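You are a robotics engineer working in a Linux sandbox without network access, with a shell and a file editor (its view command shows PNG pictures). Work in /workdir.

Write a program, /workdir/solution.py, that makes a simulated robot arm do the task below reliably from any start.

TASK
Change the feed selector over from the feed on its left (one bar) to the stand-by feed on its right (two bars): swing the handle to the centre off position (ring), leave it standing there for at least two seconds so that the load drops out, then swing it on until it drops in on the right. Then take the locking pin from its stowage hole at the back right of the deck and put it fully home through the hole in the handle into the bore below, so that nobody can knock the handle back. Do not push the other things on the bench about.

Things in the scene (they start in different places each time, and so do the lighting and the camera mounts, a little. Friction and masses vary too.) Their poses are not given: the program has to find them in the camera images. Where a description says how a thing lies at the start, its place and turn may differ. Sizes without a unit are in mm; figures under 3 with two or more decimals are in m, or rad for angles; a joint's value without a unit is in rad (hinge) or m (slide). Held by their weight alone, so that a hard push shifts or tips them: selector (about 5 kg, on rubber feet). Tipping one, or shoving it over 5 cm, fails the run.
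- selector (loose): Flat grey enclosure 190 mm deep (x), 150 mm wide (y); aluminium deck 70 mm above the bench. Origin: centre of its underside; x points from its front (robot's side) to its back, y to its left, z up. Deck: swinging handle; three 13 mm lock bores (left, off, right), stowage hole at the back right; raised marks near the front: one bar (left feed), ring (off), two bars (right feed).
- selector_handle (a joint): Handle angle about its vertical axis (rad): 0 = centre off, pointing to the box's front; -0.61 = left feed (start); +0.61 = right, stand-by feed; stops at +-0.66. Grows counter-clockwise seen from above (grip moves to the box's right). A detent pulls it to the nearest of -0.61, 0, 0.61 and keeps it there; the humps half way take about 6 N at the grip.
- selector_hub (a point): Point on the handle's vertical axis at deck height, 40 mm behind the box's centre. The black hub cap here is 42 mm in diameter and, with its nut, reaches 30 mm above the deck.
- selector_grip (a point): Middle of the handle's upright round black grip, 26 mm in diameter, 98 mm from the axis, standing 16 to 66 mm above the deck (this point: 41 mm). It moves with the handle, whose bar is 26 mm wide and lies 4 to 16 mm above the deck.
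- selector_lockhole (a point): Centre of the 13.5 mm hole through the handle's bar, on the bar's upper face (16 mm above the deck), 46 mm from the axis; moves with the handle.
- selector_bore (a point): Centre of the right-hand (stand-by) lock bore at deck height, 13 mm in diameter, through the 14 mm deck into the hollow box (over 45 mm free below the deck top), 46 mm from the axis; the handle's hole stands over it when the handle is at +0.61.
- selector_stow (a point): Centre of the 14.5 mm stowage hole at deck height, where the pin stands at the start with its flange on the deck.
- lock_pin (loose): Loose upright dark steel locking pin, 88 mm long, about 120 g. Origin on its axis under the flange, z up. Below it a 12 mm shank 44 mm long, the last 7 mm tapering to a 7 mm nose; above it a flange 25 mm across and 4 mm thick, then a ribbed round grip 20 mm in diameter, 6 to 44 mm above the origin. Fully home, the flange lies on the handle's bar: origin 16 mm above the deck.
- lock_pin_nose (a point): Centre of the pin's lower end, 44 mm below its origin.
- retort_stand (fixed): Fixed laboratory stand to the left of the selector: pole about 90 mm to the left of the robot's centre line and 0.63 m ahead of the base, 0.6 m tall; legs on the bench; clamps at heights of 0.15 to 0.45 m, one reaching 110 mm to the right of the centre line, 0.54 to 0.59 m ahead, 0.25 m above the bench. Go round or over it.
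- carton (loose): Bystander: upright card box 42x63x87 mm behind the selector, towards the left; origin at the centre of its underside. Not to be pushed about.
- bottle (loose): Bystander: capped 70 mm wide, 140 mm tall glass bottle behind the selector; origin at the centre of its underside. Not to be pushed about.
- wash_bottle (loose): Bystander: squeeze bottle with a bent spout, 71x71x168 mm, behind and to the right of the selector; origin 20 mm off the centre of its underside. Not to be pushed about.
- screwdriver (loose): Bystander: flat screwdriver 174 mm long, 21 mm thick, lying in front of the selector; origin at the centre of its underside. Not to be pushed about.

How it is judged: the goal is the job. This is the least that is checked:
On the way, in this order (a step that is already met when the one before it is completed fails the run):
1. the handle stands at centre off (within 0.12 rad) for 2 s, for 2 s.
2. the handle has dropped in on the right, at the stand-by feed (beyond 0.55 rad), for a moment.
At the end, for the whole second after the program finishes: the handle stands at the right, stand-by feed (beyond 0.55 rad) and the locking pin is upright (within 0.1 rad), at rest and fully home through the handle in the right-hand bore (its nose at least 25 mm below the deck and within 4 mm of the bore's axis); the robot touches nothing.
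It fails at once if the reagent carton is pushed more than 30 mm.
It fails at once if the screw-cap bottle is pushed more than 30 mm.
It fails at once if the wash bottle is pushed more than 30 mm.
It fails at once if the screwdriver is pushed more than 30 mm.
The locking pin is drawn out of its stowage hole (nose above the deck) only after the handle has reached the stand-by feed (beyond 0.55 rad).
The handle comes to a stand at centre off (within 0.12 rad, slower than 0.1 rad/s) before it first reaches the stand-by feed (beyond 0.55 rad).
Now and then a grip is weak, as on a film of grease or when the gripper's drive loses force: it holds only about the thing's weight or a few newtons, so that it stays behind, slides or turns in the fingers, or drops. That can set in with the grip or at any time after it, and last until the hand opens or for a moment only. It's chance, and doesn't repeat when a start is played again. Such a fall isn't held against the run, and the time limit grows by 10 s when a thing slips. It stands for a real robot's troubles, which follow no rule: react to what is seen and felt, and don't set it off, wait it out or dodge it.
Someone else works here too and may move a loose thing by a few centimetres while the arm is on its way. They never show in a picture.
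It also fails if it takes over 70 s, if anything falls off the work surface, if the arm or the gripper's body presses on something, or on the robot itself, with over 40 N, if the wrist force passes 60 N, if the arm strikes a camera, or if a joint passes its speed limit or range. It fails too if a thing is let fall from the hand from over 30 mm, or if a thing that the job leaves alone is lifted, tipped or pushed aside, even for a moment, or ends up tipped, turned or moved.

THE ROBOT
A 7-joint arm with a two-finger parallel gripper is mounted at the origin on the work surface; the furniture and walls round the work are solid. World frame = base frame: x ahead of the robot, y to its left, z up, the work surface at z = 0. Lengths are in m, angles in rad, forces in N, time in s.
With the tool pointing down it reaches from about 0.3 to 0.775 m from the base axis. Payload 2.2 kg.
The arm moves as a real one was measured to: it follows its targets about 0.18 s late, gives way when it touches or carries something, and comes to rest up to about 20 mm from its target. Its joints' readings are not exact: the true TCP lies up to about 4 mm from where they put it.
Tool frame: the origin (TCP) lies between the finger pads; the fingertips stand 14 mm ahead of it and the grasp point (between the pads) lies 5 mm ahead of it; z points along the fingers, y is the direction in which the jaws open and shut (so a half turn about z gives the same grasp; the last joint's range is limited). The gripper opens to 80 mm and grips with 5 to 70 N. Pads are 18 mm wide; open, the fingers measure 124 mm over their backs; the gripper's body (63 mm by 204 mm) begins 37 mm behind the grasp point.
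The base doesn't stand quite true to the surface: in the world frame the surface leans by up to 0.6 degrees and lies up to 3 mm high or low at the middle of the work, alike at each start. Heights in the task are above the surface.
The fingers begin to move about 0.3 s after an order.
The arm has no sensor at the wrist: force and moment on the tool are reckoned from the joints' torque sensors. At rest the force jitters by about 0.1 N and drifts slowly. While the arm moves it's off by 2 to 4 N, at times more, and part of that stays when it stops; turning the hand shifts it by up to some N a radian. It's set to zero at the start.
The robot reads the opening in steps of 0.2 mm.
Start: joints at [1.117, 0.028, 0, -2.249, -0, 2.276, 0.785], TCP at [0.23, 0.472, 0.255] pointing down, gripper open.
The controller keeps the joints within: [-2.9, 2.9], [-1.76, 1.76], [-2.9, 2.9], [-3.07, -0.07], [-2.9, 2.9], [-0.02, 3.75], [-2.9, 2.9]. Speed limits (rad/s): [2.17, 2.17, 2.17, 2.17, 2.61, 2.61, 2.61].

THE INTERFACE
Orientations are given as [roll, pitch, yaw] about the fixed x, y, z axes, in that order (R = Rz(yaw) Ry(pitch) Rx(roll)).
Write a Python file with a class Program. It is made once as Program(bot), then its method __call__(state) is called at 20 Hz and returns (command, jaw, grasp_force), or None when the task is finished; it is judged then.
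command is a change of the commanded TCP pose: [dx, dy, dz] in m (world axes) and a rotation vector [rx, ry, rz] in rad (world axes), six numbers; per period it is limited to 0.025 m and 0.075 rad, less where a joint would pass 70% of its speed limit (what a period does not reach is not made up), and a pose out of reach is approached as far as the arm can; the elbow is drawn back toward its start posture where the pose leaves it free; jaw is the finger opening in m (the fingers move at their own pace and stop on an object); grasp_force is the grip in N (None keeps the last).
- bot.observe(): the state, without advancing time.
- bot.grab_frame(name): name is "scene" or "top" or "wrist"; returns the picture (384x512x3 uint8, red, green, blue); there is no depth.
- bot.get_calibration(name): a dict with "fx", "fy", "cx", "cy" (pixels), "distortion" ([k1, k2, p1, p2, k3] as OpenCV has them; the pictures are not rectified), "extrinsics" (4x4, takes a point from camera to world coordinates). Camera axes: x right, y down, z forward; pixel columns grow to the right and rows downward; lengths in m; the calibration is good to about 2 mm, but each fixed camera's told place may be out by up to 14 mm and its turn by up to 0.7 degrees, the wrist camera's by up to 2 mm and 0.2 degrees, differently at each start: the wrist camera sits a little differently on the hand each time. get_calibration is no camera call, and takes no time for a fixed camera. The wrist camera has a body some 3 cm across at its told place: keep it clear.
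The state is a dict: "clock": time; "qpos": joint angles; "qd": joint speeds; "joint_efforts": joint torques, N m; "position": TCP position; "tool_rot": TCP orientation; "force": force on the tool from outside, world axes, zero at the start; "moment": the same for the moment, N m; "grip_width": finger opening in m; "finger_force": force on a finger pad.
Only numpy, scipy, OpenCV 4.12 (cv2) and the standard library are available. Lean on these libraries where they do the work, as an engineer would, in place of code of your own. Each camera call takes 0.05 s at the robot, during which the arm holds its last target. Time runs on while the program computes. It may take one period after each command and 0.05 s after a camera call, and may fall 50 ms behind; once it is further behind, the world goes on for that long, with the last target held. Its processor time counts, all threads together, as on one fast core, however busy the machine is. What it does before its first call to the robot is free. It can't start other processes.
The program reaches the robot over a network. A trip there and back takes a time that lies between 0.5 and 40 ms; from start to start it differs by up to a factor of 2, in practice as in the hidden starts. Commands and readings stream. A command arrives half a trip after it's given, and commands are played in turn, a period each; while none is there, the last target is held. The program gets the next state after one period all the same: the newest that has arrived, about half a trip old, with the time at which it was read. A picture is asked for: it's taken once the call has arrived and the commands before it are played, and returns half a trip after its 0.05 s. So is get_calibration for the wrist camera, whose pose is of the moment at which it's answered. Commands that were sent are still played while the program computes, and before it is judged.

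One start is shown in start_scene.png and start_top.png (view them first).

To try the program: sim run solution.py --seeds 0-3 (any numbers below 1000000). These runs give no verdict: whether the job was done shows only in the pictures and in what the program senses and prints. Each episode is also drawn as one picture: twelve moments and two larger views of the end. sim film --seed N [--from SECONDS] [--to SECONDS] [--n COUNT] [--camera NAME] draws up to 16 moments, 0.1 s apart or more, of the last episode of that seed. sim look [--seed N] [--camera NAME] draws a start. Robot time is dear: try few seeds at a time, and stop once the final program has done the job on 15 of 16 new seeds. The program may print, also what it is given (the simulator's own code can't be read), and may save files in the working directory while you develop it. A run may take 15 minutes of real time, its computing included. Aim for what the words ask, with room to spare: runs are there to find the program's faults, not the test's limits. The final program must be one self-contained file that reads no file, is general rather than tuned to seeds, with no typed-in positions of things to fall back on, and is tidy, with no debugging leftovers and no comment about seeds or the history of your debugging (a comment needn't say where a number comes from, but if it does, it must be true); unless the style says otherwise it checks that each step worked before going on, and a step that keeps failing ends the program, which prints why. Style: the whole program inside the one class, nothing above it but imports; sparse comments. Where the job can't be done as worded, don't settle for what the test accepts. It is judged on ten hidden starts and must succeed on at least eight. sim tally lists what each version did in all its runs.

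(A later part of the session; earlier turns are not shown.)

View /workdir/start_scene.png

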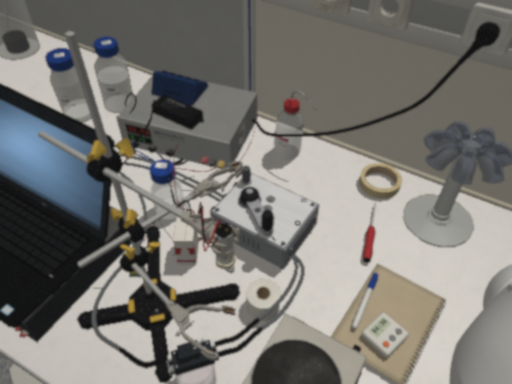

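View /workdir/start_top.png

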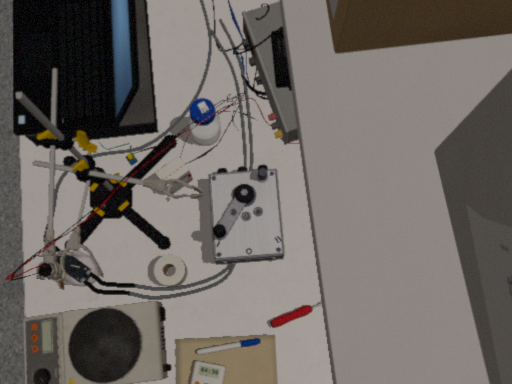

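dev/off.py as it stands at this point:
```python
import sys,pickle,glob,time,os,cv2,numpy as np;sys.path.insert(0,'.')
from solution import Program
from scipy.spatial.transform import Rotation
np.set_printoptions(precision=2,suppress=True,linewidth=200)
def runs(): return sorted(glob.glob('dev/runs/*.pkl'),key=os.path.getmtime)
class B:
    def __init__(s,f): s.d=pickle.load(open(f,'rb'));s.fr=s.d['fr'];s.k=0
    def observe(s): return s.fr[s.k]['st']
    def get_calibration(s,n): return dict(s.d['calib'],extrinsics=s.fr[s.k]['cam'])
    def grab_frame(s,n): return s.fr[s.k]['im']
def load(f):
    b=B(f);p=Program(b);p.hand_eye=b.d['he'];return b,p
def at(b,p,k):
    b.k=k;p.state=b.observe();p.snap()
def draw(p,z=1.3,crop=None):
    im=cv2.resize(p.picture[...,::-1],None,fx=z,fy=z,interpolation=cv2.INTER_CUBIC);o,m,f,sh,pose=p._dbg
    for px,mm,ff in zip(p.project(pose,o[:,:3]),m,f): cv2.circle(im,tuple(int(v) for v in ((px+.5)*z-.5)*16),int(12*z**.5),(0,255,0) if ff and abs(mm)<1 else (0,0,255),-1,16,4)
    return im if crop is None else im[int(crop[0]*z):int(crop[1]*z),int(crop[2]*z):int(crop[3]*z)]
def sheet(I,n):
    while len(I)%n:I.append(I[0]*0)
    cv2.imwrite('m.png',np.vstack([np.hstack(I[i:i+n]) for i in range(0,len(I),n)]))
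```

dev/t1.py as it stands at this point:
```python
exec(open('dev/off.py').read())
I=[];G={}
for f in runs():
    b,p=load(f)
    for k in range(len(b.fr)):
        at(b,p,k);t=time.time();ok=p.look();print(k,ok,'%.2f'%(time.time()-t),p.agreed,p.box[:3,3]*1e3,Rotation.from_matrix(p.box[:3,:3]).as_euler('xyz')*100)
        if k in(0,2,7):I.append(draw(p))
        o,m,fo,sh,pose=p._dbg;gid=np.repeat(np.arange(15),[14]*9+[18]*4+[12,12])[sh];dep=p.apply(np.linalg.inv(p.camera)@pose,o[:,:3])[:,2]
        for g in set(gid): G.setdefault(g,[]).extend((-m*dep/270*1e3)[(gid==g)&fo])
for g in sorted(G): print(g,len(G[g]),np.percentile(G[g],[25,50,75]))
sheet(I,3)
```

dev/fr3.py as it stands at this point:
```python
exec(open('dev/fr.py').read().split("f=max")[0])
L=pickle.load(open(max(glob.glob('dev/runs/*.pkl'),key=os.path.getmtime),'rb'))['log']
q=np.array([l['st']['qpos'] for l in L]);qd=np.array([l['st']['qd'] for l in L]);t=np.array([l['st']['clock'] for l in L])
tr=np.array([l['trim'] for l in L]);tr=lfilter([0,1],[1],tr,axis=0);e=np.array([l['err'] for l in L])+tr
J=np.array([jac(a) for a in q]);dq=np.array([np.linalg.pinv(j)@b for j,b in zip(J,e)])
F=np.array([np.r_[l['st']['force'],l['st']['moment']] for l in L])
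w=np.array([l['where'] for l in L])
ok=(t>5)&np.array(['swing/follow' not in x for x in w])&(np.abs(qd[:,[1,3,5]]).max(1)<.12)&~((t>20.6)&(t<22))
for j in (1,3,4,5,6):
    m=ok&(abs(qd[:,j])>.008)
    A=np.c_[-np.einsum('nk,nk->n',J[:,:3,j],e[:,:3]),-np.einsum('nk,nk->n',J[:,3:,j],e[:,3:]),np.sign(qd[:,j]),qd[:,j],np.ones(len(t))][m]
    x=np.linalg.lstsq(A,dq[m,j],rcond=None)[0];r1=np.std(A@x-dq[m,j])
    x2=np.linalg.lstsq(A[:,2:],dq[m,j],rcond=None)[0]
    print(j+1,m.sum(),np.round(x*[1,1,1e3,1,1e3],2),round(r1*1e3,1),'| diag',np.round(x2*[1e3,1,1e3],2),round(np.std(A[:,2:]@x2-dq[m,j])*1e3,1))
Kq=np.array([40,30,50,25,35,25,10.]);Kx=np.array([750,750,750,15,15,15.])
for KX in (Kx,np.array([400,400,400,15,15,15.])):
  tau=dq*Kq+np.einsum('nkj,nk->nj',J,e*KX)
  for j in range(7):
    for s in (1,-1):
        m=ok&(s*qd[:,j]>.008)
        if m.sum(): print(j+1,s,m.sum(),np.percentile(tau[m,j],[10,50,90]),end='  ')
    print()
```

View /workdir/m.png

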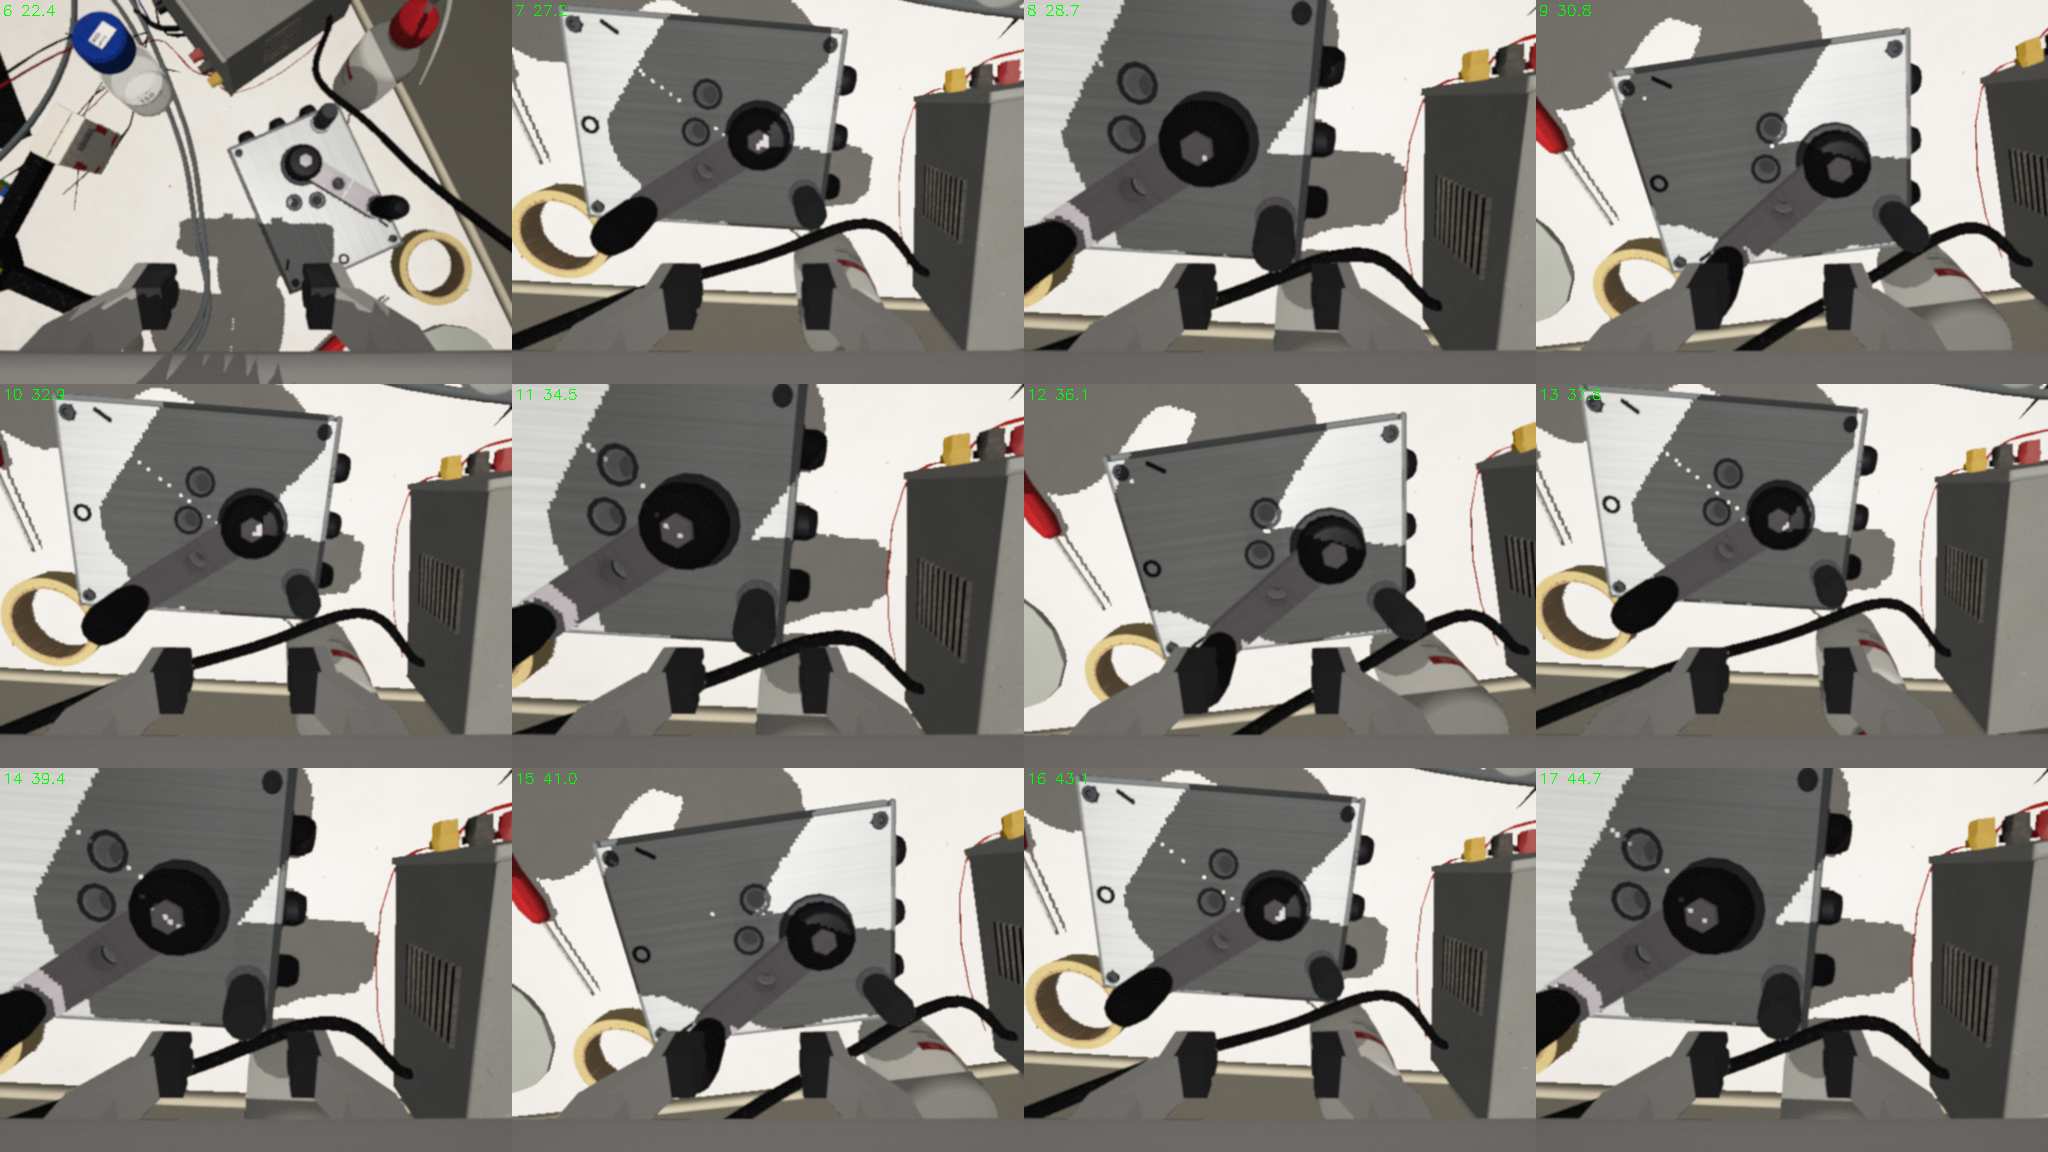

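```bash
cd /workdir; cat > dev/id2.py <<'E'
exec(open('dev/fr.py').read().split("f=max")[0])
np.set_printoptions(precision=3)
for d in (2,3,4):
 D=[]
 for f in sorted(glob.glob('dev/runs/*.pkl'),key=os.path.getmtime)[-3:]:
  L=pickle.load(open(f,'rb'))['log'];t=np.array([l['st']['clock'] for l in L]);q=np.array([l['st']['qpos'] for l in L]);qd=np.array([l['st']['qd'] for l in L])
  J=np.array([jac(a) for a in q]);w=[l['where'] for l in L];dt=np.diff(t,prepend=0)
  reg=np.convolve(dt>.06,np.ones(9),'same')==0
  free=reg&np.array([not any(k in x for k in('swing','insert','draw','wait')) for x in w])&(t>5)
  e=np.array([np.r_[L[max(i-d,0)]['sent'][:3]-l['st']['position'],(R.from_rotvec(L[max(i-d,0)]['sent'][3:])*R.from_euler('xyz',l['st']['tool_rot']).inv()).as_rotvec()] for i,l in enumerate(L)])
  dq=np.array([np.linalg.pinv(j)@x for j,x in zip(J,e)]);qp=np.array([np.linalg.pinv(j)@j@x for j,x in zip(J,qd)]);qdd=np.gradient(qp,axis=0)/.05
  D.append(np.c_[dq,qp,qdd,qd][free])
 D=np.vstack(D);dq,qp,qdd,qd=np.split(D,4,1)
 for j in (1,3,5):
    o=[k for k in (1,3,5) if k!=j];m=(abs(qd[:,j])>.012)
    A=np.c_[qp[:,j],np.sign(qd[:,j]),qdd[:,j],1+0*m,qp[:,o],qdd[:,o],np.tanh(qd[:,o]/.01)][m]
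    for n in (4,8,10):
      x=np.linalg.lstsq(A[:,:n],dq[m,j],rcond=None)[0];print(d,j+1,m.sum(),x,np.std(A[:,:n]@x-dq[m,j]).round(4))
E
python3 dev/id2.py
cat > dev/t5.py <<'E'
exec(open('dev/off.py').read())
I=[]
for f in runs()[-4:]:
  b,p=load(f)
  for k in (7,8,9):
    if k>=len(b.fr): continue
    at(b,p,k);p.box=b.fr[k]['box']
    if f==runs()[-1] and k==9: continue
    r=p.standing_pin(p.STOW,.008);o,m,fo,sh,pose=p._dbg;gid=np.repeat(np.arange(5),[15,15,15,12,12])[sh];dep=p.apply(np.linalg.inv(p.camera)@pose,o[:,:3])[:,2]
    print(k,p.agreed,np.array([np.median((-m*dep/270*1e3)[(gid==g)&fo]) if ((gid==g)&fo).any() else np.nan for g in range(5)]),(-m*dep/270*1e3)[gid==0][::2])
    c=p.project(pose,[0,0,.02]).astype(int);p.picture=np.clip(p.picture*1.6,0,255).astype('u1');I.append(draw(p,4,(c[1]-55,c[1]+65,c[0]-40,c[0]+40)))
sheet(I,6)
E
python3 dev/t5.py
```

View /workdir/m.png

```text
2 2 795 [ 0.202  0.017  0.023 -0.002] 0.0082
2 2 795 [ 0.172  0.018  0.024 -0.002  0.036  0.001 -0.002 -0.003] 0.0068
2 2 795 [ 0.175  0.015  0.025 -0.002  0.014  0.004 -0.002 -0.003  0.009 -0.001] 0.0051
2 4 775 [0.24  0.018 0.019 0.005] 0.0109
2 4 775 [0.203 0.018 0.014 0.004 0.04  0.003 0.006 0.002] 0.0092
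2 4 775 [ 0.206  0.014  0.013  0.004  0.01   0.012  0.008  0.     0.013 -0.004] 0.0069
2 6 658 [ 0.165  0.017  0.012 -0.011] 0.011
2 6 658 [ 0.139  0.017  0.008 -0.01   0.002 -0.04   0.008 -0.006] 0.0068
2 6 658 [ 0.142  0.016  0.008 -0.009 -0.001 -0.025  0.007 -0.005  0.002 -0.006] 0.0062
3 2 795 [ 0.166  0.016  0.014 -0.002] 0.007
3 2 795 [ 0.133  0.016  0.017 -0.001  0.041  0.006 -0.003 -0.002] 0.0051
3 2 795 [ 0.136  0.014  0.018 -0.002  0.023  0.003 -0.003 -0.002  0.008  0.   ] 0.0035
3 4 775 [0.201 0.017 0.01  0.007] 0.0091
3 4 775 [0.171 0.017 0.007 0.006 0.035 0.005 0.004 0.002] 0.0074
3 4 775 [ 0.173  0.013  0.006  0.005  0.01   0.013  0.006  0.     0.011 -0.003] 0.0054
3 6 658 [ 0.121  0.017  0.006 -0.012] 0.0105
3 6 658 [ 0.094  0.017  0.002 -0.011  0.008 -0.044  0.008 -0.005] 0.0063
3 6 658 [ 0.097  0.016  0.003 -0.01   0.004 -0.03   0.007 -0.005  0.002 -0.006] 0.0056
4 2 795 [ 0.125  0.014  0.007 -0.001] 0.0069
4 2 795 [ 0.091  0.015  0.01  -0.001  0.043  0.008 -0.004 -0.001] 0.0049
4 2 795 [ 0.094  0.012  0.011 -0.002  0.026  0.002 -0.004 -0.001  0.007  0.001] 0.0037
4 4 775 [0.156 0.017 0.003 0.007] 0.0083
4 4 775 [0.128 0.016 0.001 0.007 0.034 0.006 0.003 0.002] 0.0067
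4 4 775 [ 0.13   0.013 -0.     0.006  0.011  0.013  0.004  0.001  0.01  -0.003] 0.005
4 6 658 [ 0.073  0.018  0.002 -0.012] 0.0102
4 6 658 [ 0.045  0.017 -0.001 -0.011  0.011 -0.046  0.008 -0.004] 0.0062
4 6 658 [ 0.049  0.016 -0.001 -0.01   0.007 -0.031  0.007 -0.004  0.002 -0.006] 0.0055
7 (61, 69, 15) [-0.39  0.12 -0.06  0.49  0.09] [-0.05 -0.39 -0.5  -0.51 -0.56 -0.23 -0.21  0.4 ]
8 (51, 69, 10) [-0.47  0.1  -0.37  0.43  0.26] [-0.29 -0.39 -0.68 -0.55 -0.51 -0.59 -0.24  0.15]
9 (43, 59, 12) [-0.22  0.12   nan  0.27  0.38] [-0.17 -0.5  -0.3  -0.2  -0.17 -0.22 -0.53  0.04]
7 (64, 69, 11) [-0.64  0.07 -0.14  0.    0.07] [-0.24 -0.57 -0.71 -0.84 -0.76 -0.69 -0.58 -0.03]
8 (51, 69, 9) [-0.55  0.15 -0.02  0.34  0.31] [-0.08 -0.6  -0.58 -0.64 -0.55 -0.55 -0.52  0.16]
9 (45, 69, 11) [-0.31  0.1   0.07  0.37  0.3 ] [-0.08 -0.51 -0.38 -0.31 -0.25 -0.33 -0.52  0.13]
7 (58, 69, 12) [-0.31  0.07 -0.    0.28  0.13] [ 0.41 -0.81 -0.5  -0.31 -0.48 -0.26  0.46  1.15]
8 (67, 69, 15) [-0.28  0.03 -0.    0.31  0.35] [ 0.23 -0.35 -0.35 -0.49 -0.54 -0.19 -0.06  0.13]
9 (47, 64, 8) [-0.41  0.02 -0.13  0.3   0.27] [ 0.12 -0.31 -0.51 -0.56 -0.67 -0.43 -0.16  0.17]
7 (55, 69, 15) [-0.42  0.09 -0.83  0.08  0.24] [ 0.07 -0.29 -0.36 -0.47 -0.61 -0.4  -0.44  0.  ]
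8 (56, 69, 6) [-0.65 -0.06 -0.21  0.3   0.19] [-0.01 -0.7  -0.65 -0.69 -0.82 -0.64 -0.52 -0.13]
```

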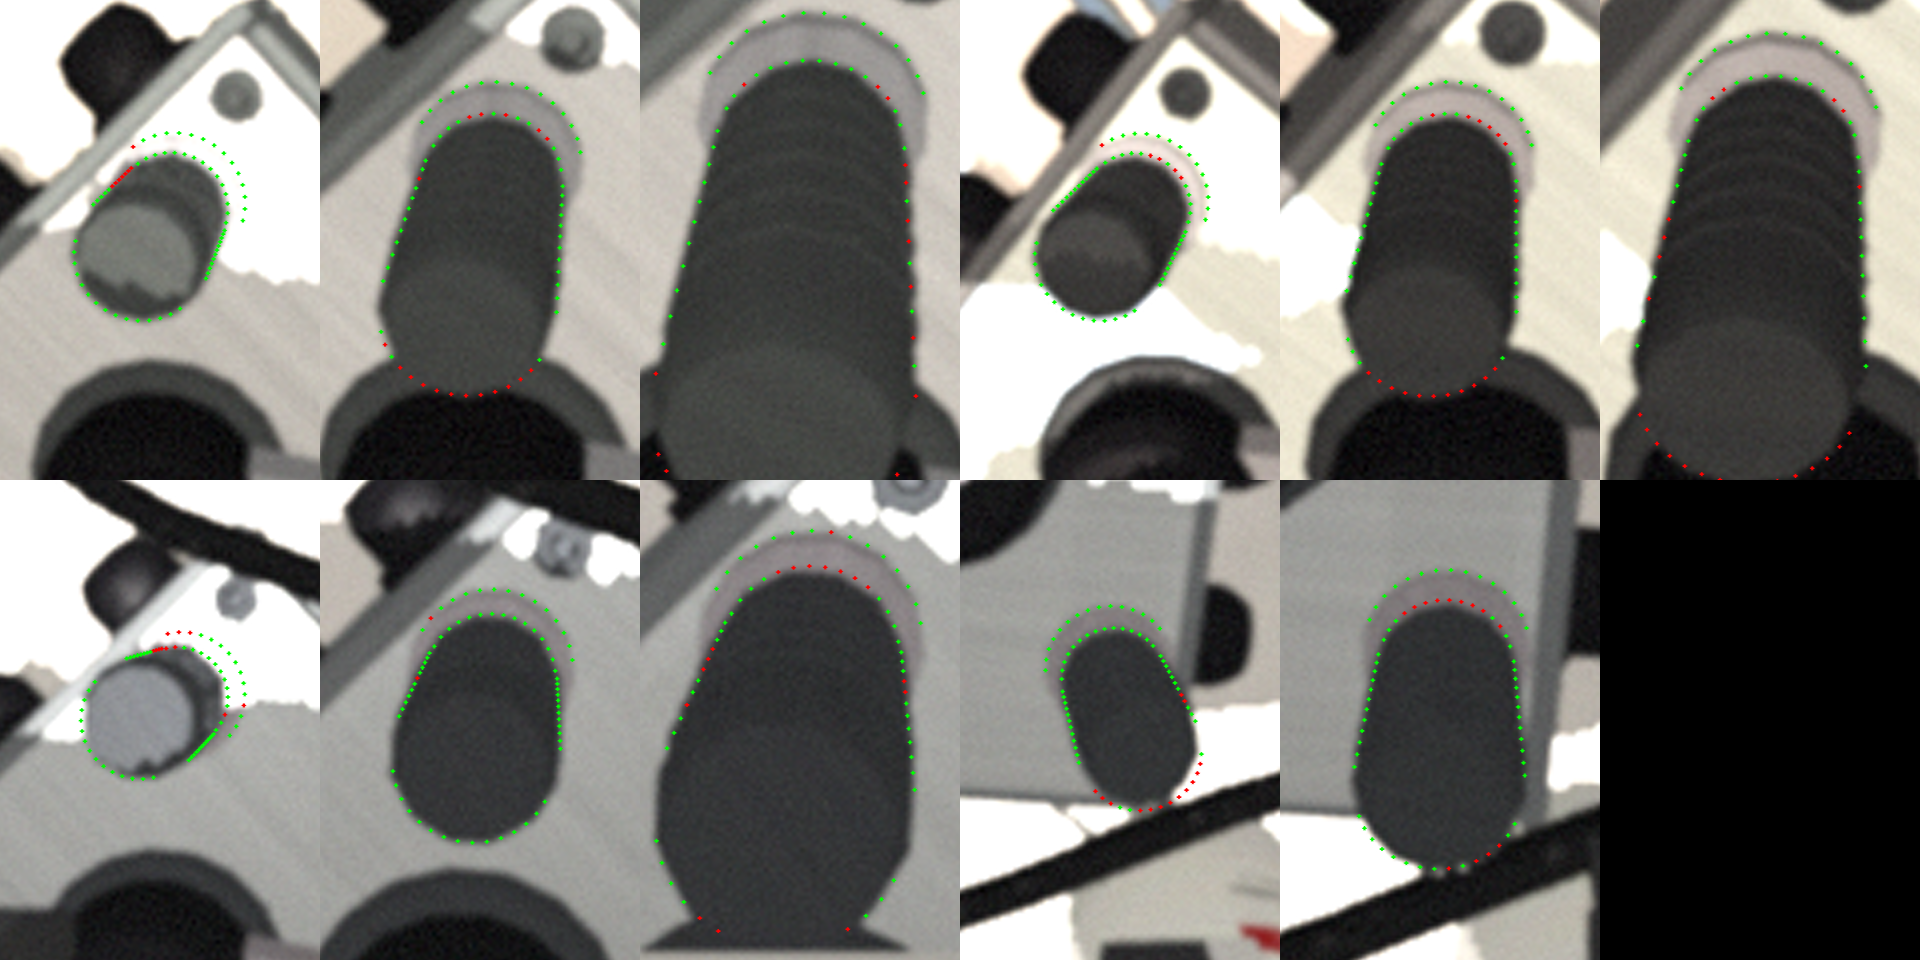

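```bash
cd /workdir; cat > dev/id3.py <<'E'
exec(open('dev/fr.py').read().split("f=max")[0])
np.set_printoptions(precision=2)
Kq=np.array([40,30,50,25,35,25,10.]);Dq=np.array([4,6,5,5,3,2,1.])
for d in (2,3):
 D=[]
 for f in sorted(glob.glob('dev/runs/*.pkl'),key=os.path.getmtime)[-3:]:
  L=pickle.load(open(f,'rb'))['log'];t=np.array([l['st']['clock'] for l in L]);q=np.array([l['st']['qpos'] for l in L]);qd=np.array([l['st']['qd'] for l in L])
  J=np.array([jac(a) for a in q]);w=[l['where'] for l in L];dt=np.diff(t,prepend=0)
  reg=np.convolve(dt>.06,np.ones(9),'same')==0
  free=reg&np.array([not any(k in x for k in('swing','insert','draw','wait')) for x in w])&(t>5)
  e=np.array([np.r_[L[max(i-d,0)]['sent'][:3]-l['st']['position'],(R.from_rotvec(L[max(i-d,0)]['sent'][3:])*R.from_euler('xyz',l['st']['tool_rot']).inv()).as_rotvec()] for i,l in enumerate(L)])
  dq=np.array([np.linalg.pinv(j)@x for j,x in zip(J,e)]);qp=np.array([np.linalg.pinv(j)@j@x for j,x in zip(J,qd)]);qdd=np.gradient(qp,axis=0)/.05;v=np.einsum('nkj,nj->nk',J,qd)
  T=lambda x,a:np.einsum('nkj,nk->nj',J[:,a],x[:,a]);a,b=slice(0,3),slice(3,6)
  D.append(np.c_[dq,qp,qdd,qd,T(e,a),T(e,b),T(v,a),T(v,b)][free])
 dq,qp,qdd,qd,ev,ew,vv,vw=np.split(np.vstack(D),8,1)
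 for j in range(7):
    m=abs(qd[:,j])>.012;o={1:3,3:1,5:3,0:2,2:0,4:0,6:4}[j]
    A=np.c_[dq[:,j],ev[:,j],ew[:,j],-qp[:,j],-vv[:,j],-qdd[:,j],-qdd[:,o],-np.ones(len(m))][m];x=np.linalg.lstsq(A,np.sign(qd[m,j]),rcond=None)[0]
    print(d,j+1,m.sum(),'free',x*Kq[j]/x[0],'f %.2f'%(Kq[j]/x[0]),np.std(A@x-np.sign(qd[m,j])).round(2))
    for kx in (200,400,750):
      tau=Kq[j]*dq[:,j]+kx*ev[:,j]+15*ew[:,j];A=np.c_[np.sign(qd[:,j]),qp[:,j],vv[:,j],vw[:,j],qdd[:,j],qdd[:,o],np.ones(len(m))][m];x=np.linalg.lstsq(A,tau[m],rcond=None)[0];print('      ',kx,x,(np.std(A@x-tau[m])/x[0]).round(2))
E
python3 dev/id3.py
```

```text
2 1 562 free [ 40.   165.68  -2.63   5.24  14.14   1.5    1.77   0.05] f 0.99 0.62
       200 [ 0.16  9.26 27.53  3.14  1.38  1.29 -0.24] 1.81
       400 [ 0.23  9.46 59.4   2.99  2.46  2.36 -0.39] 1.82
       750 [  0.36   9.83 115.16   2.74   4.35   4.23  -0.64] 2.02
2 2 795 free [30.   45.99 -3.21  6.01 -0.25  0.96 -0.15 -0.17] f 0.84 0.28
       200 [ 0.81  7.39 16.78  3.45  1.95 -0.66 -0.51] 0.53
       400 [ 1.08  7.48 44.17  3.55  3.11 -1.25 -0.92] 0.67
       750 [ 1.55  7.62 92.1   3.72  5.14 -2.27 -1.66] 0.82
2 3 512 free [50.   33.47  4.98  3.58 -8.22  0.4  -0.37 -0.35] f 1.11 0.59
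       200 [ 0.32  6.21 29.89  2.48  1.52  1.04 -0.41] 1.27
       400 [ 0.37  5.49 64.05  2.26  2.46  2.03 -0.58] 1.53
       750 [  0.44   4.22 123.83   1.88   4.11   3.78  -0.88] 2.0
2 4 775 free [ 25.   172.64  -4.66   6.02  16.25   0.8   -0.36   0.34] f 1.01 0.31
       200 [ 0.8   6.78 14.88  4.51  0.96 -0.61  0.48] 0.43
       400 [ 1.16  7.37 41.06  4.79  1.55 -1.31  0.83] 0.46
       750 [ 1.79  8.39 86.87  5.28  2.57 -2.52  1.43] 0.5
2 5 360 free [ 35.   369.17   3.19   3.6  107.98   0.23  -0.15   0.04] f 0.99 0.3
       200 [ 0.76  5.42 50.12  2.57  0.18 -0.09  0.14] 0.36
       400 [ 0.78  5.42 80.84  2.59  0.16 -0.06  0.12] 0.36
       750 [  0.81   5.43 134.62   2.63   0.12  -0.02   0.08] 0.36
2 6 658 free [ 25.   175.38   1.19   3.18  24.94   0.27   0.09  -0.17] f 0.59 0.27
       200 [ 0.63  3.58 28.67  2.22  0.35  0.1  -0.14] 0.33
       400 [ 0.69  5.07 87.61 -0.6   0.34  0.18 -0.01] 0.47
       750 [  0.8    7.69 190.75  -5.52   0.33   0.31   0.21] 0.76
2 7 626 free [10.   -0.    2.11  1.91  0.    0.12  0.07 -0.08] f 0.34 0.25
       200 [ 0.49  1.55  0.    2.76  0.22  0.13 -0.03] 0.13
       400 [ 0.49  1.55  0.    2.76  0.22  0.13 -0.03] 0.13
       750 [ 0.49  1.55  0.    2.76  0.22  0.13 -0.03] 0.13
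3 1 562 free [ 40.   239.51  -3.     3.52  16.68   1.24   1.65  -0.01] f 0.96 0.6
       200 [ 0.16  7.19 19.49  2.45  0.91  0.81 -0.24] 1.43
       400 [ 0.25  7.46 42.42  2.35  1.63  1.49 -0.38] 1.38
       750 [ 0.39  7.93 82.56  2.17  2.88  2.69 -0.63] 1.53
3 2 795 free [30.   70.89 -1.72  5.13  1.77  0.78 -0.21 -0.21] f 0.72 0.22
       200 [ 0.78  5.8  12.11  2.66  1.34 -0.48 -0.52] 0.38
       400 [ 1.07  5.52 33.91  2.71  2.14 -0.85 -0.96] 0.49
       750 [ 1.57  5.03 72.07  2.79  3.53 -1.5  -1.74] 0.61
3 3 512 free [50.   59.81  7.02  0.41 -7.2   0.05 -0.42 -0.4 ] f 1.22 0.58
       200 [ 0.34  3.46 21.54  1.86  0.71  0.7  -0.4 ] 1.19
       400 [ 0.39  2.48 47.16  1.7   1.25  1.31 -0.57] 1.37
       750 [ 0.48  0.76 91.99  1.43  2.21  2.36 -0.87] 1.72
3 4 775 free [ 25.   237.56  -5.14   5.56  17.64   0.57  -0.4    0.53] f 1.01 0.23
       200 [ 0.79  5.87  9.11  3.77  0.55 -0.38  0.54] 0.3
       400 [ 1.16  6.47 28.67  3.96  0.9  -0.84  0.9 ] 0.31
       750 [ 1.82  7.52 62.89  4.29  1.53 -1.65  1.54] 0.33
3 5 360 free [ 35.   305.14   3.45   2.25  75.72   0.09  -0.14   0.03] f 0.90 0.28
       200 [ 0.73  3.77 34.57  1.93  0.03 -0.11  0.1 ] 0.33
       400 [ 0.74  3.76 57.7   1.94  0.01 -0.09  0.08] 0.33
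       750 [ 0.78  3.76 98.18  1.97 -0.03 -0.07  0.04] 0.34
3 6 658 free [ 25.   179.07   3.2    2.14  19.57   0.11   0.06  -0.19] f 0.62 0.27
       200 [ 0.63  2.49 21.74  1.43  0.13  0.07 -0.16] 0.31
       400 [ 0.69  3.94 73.01 -1.35  0.09  0.09 -0.02] 0.41
       750 [  0.78   6.46 162.75  -6.2    0.04   0.14   0.21] 0.67
3 7 626 free [10.    0.    2.73  1.41 -0.    0.04  0.02 -0.07] f 0.33 0.22
       200 [ 0.5   0.99  0.    2.08  0.05  0.01 -0.02] 0.11
       400 [ 0.5   0.99  0.    2.08  0.05  0.01 -0.02] 0.11
       750 [ 0.5   0.99  0.    2.08  0.05  0.01 -0.02] 0.11
```

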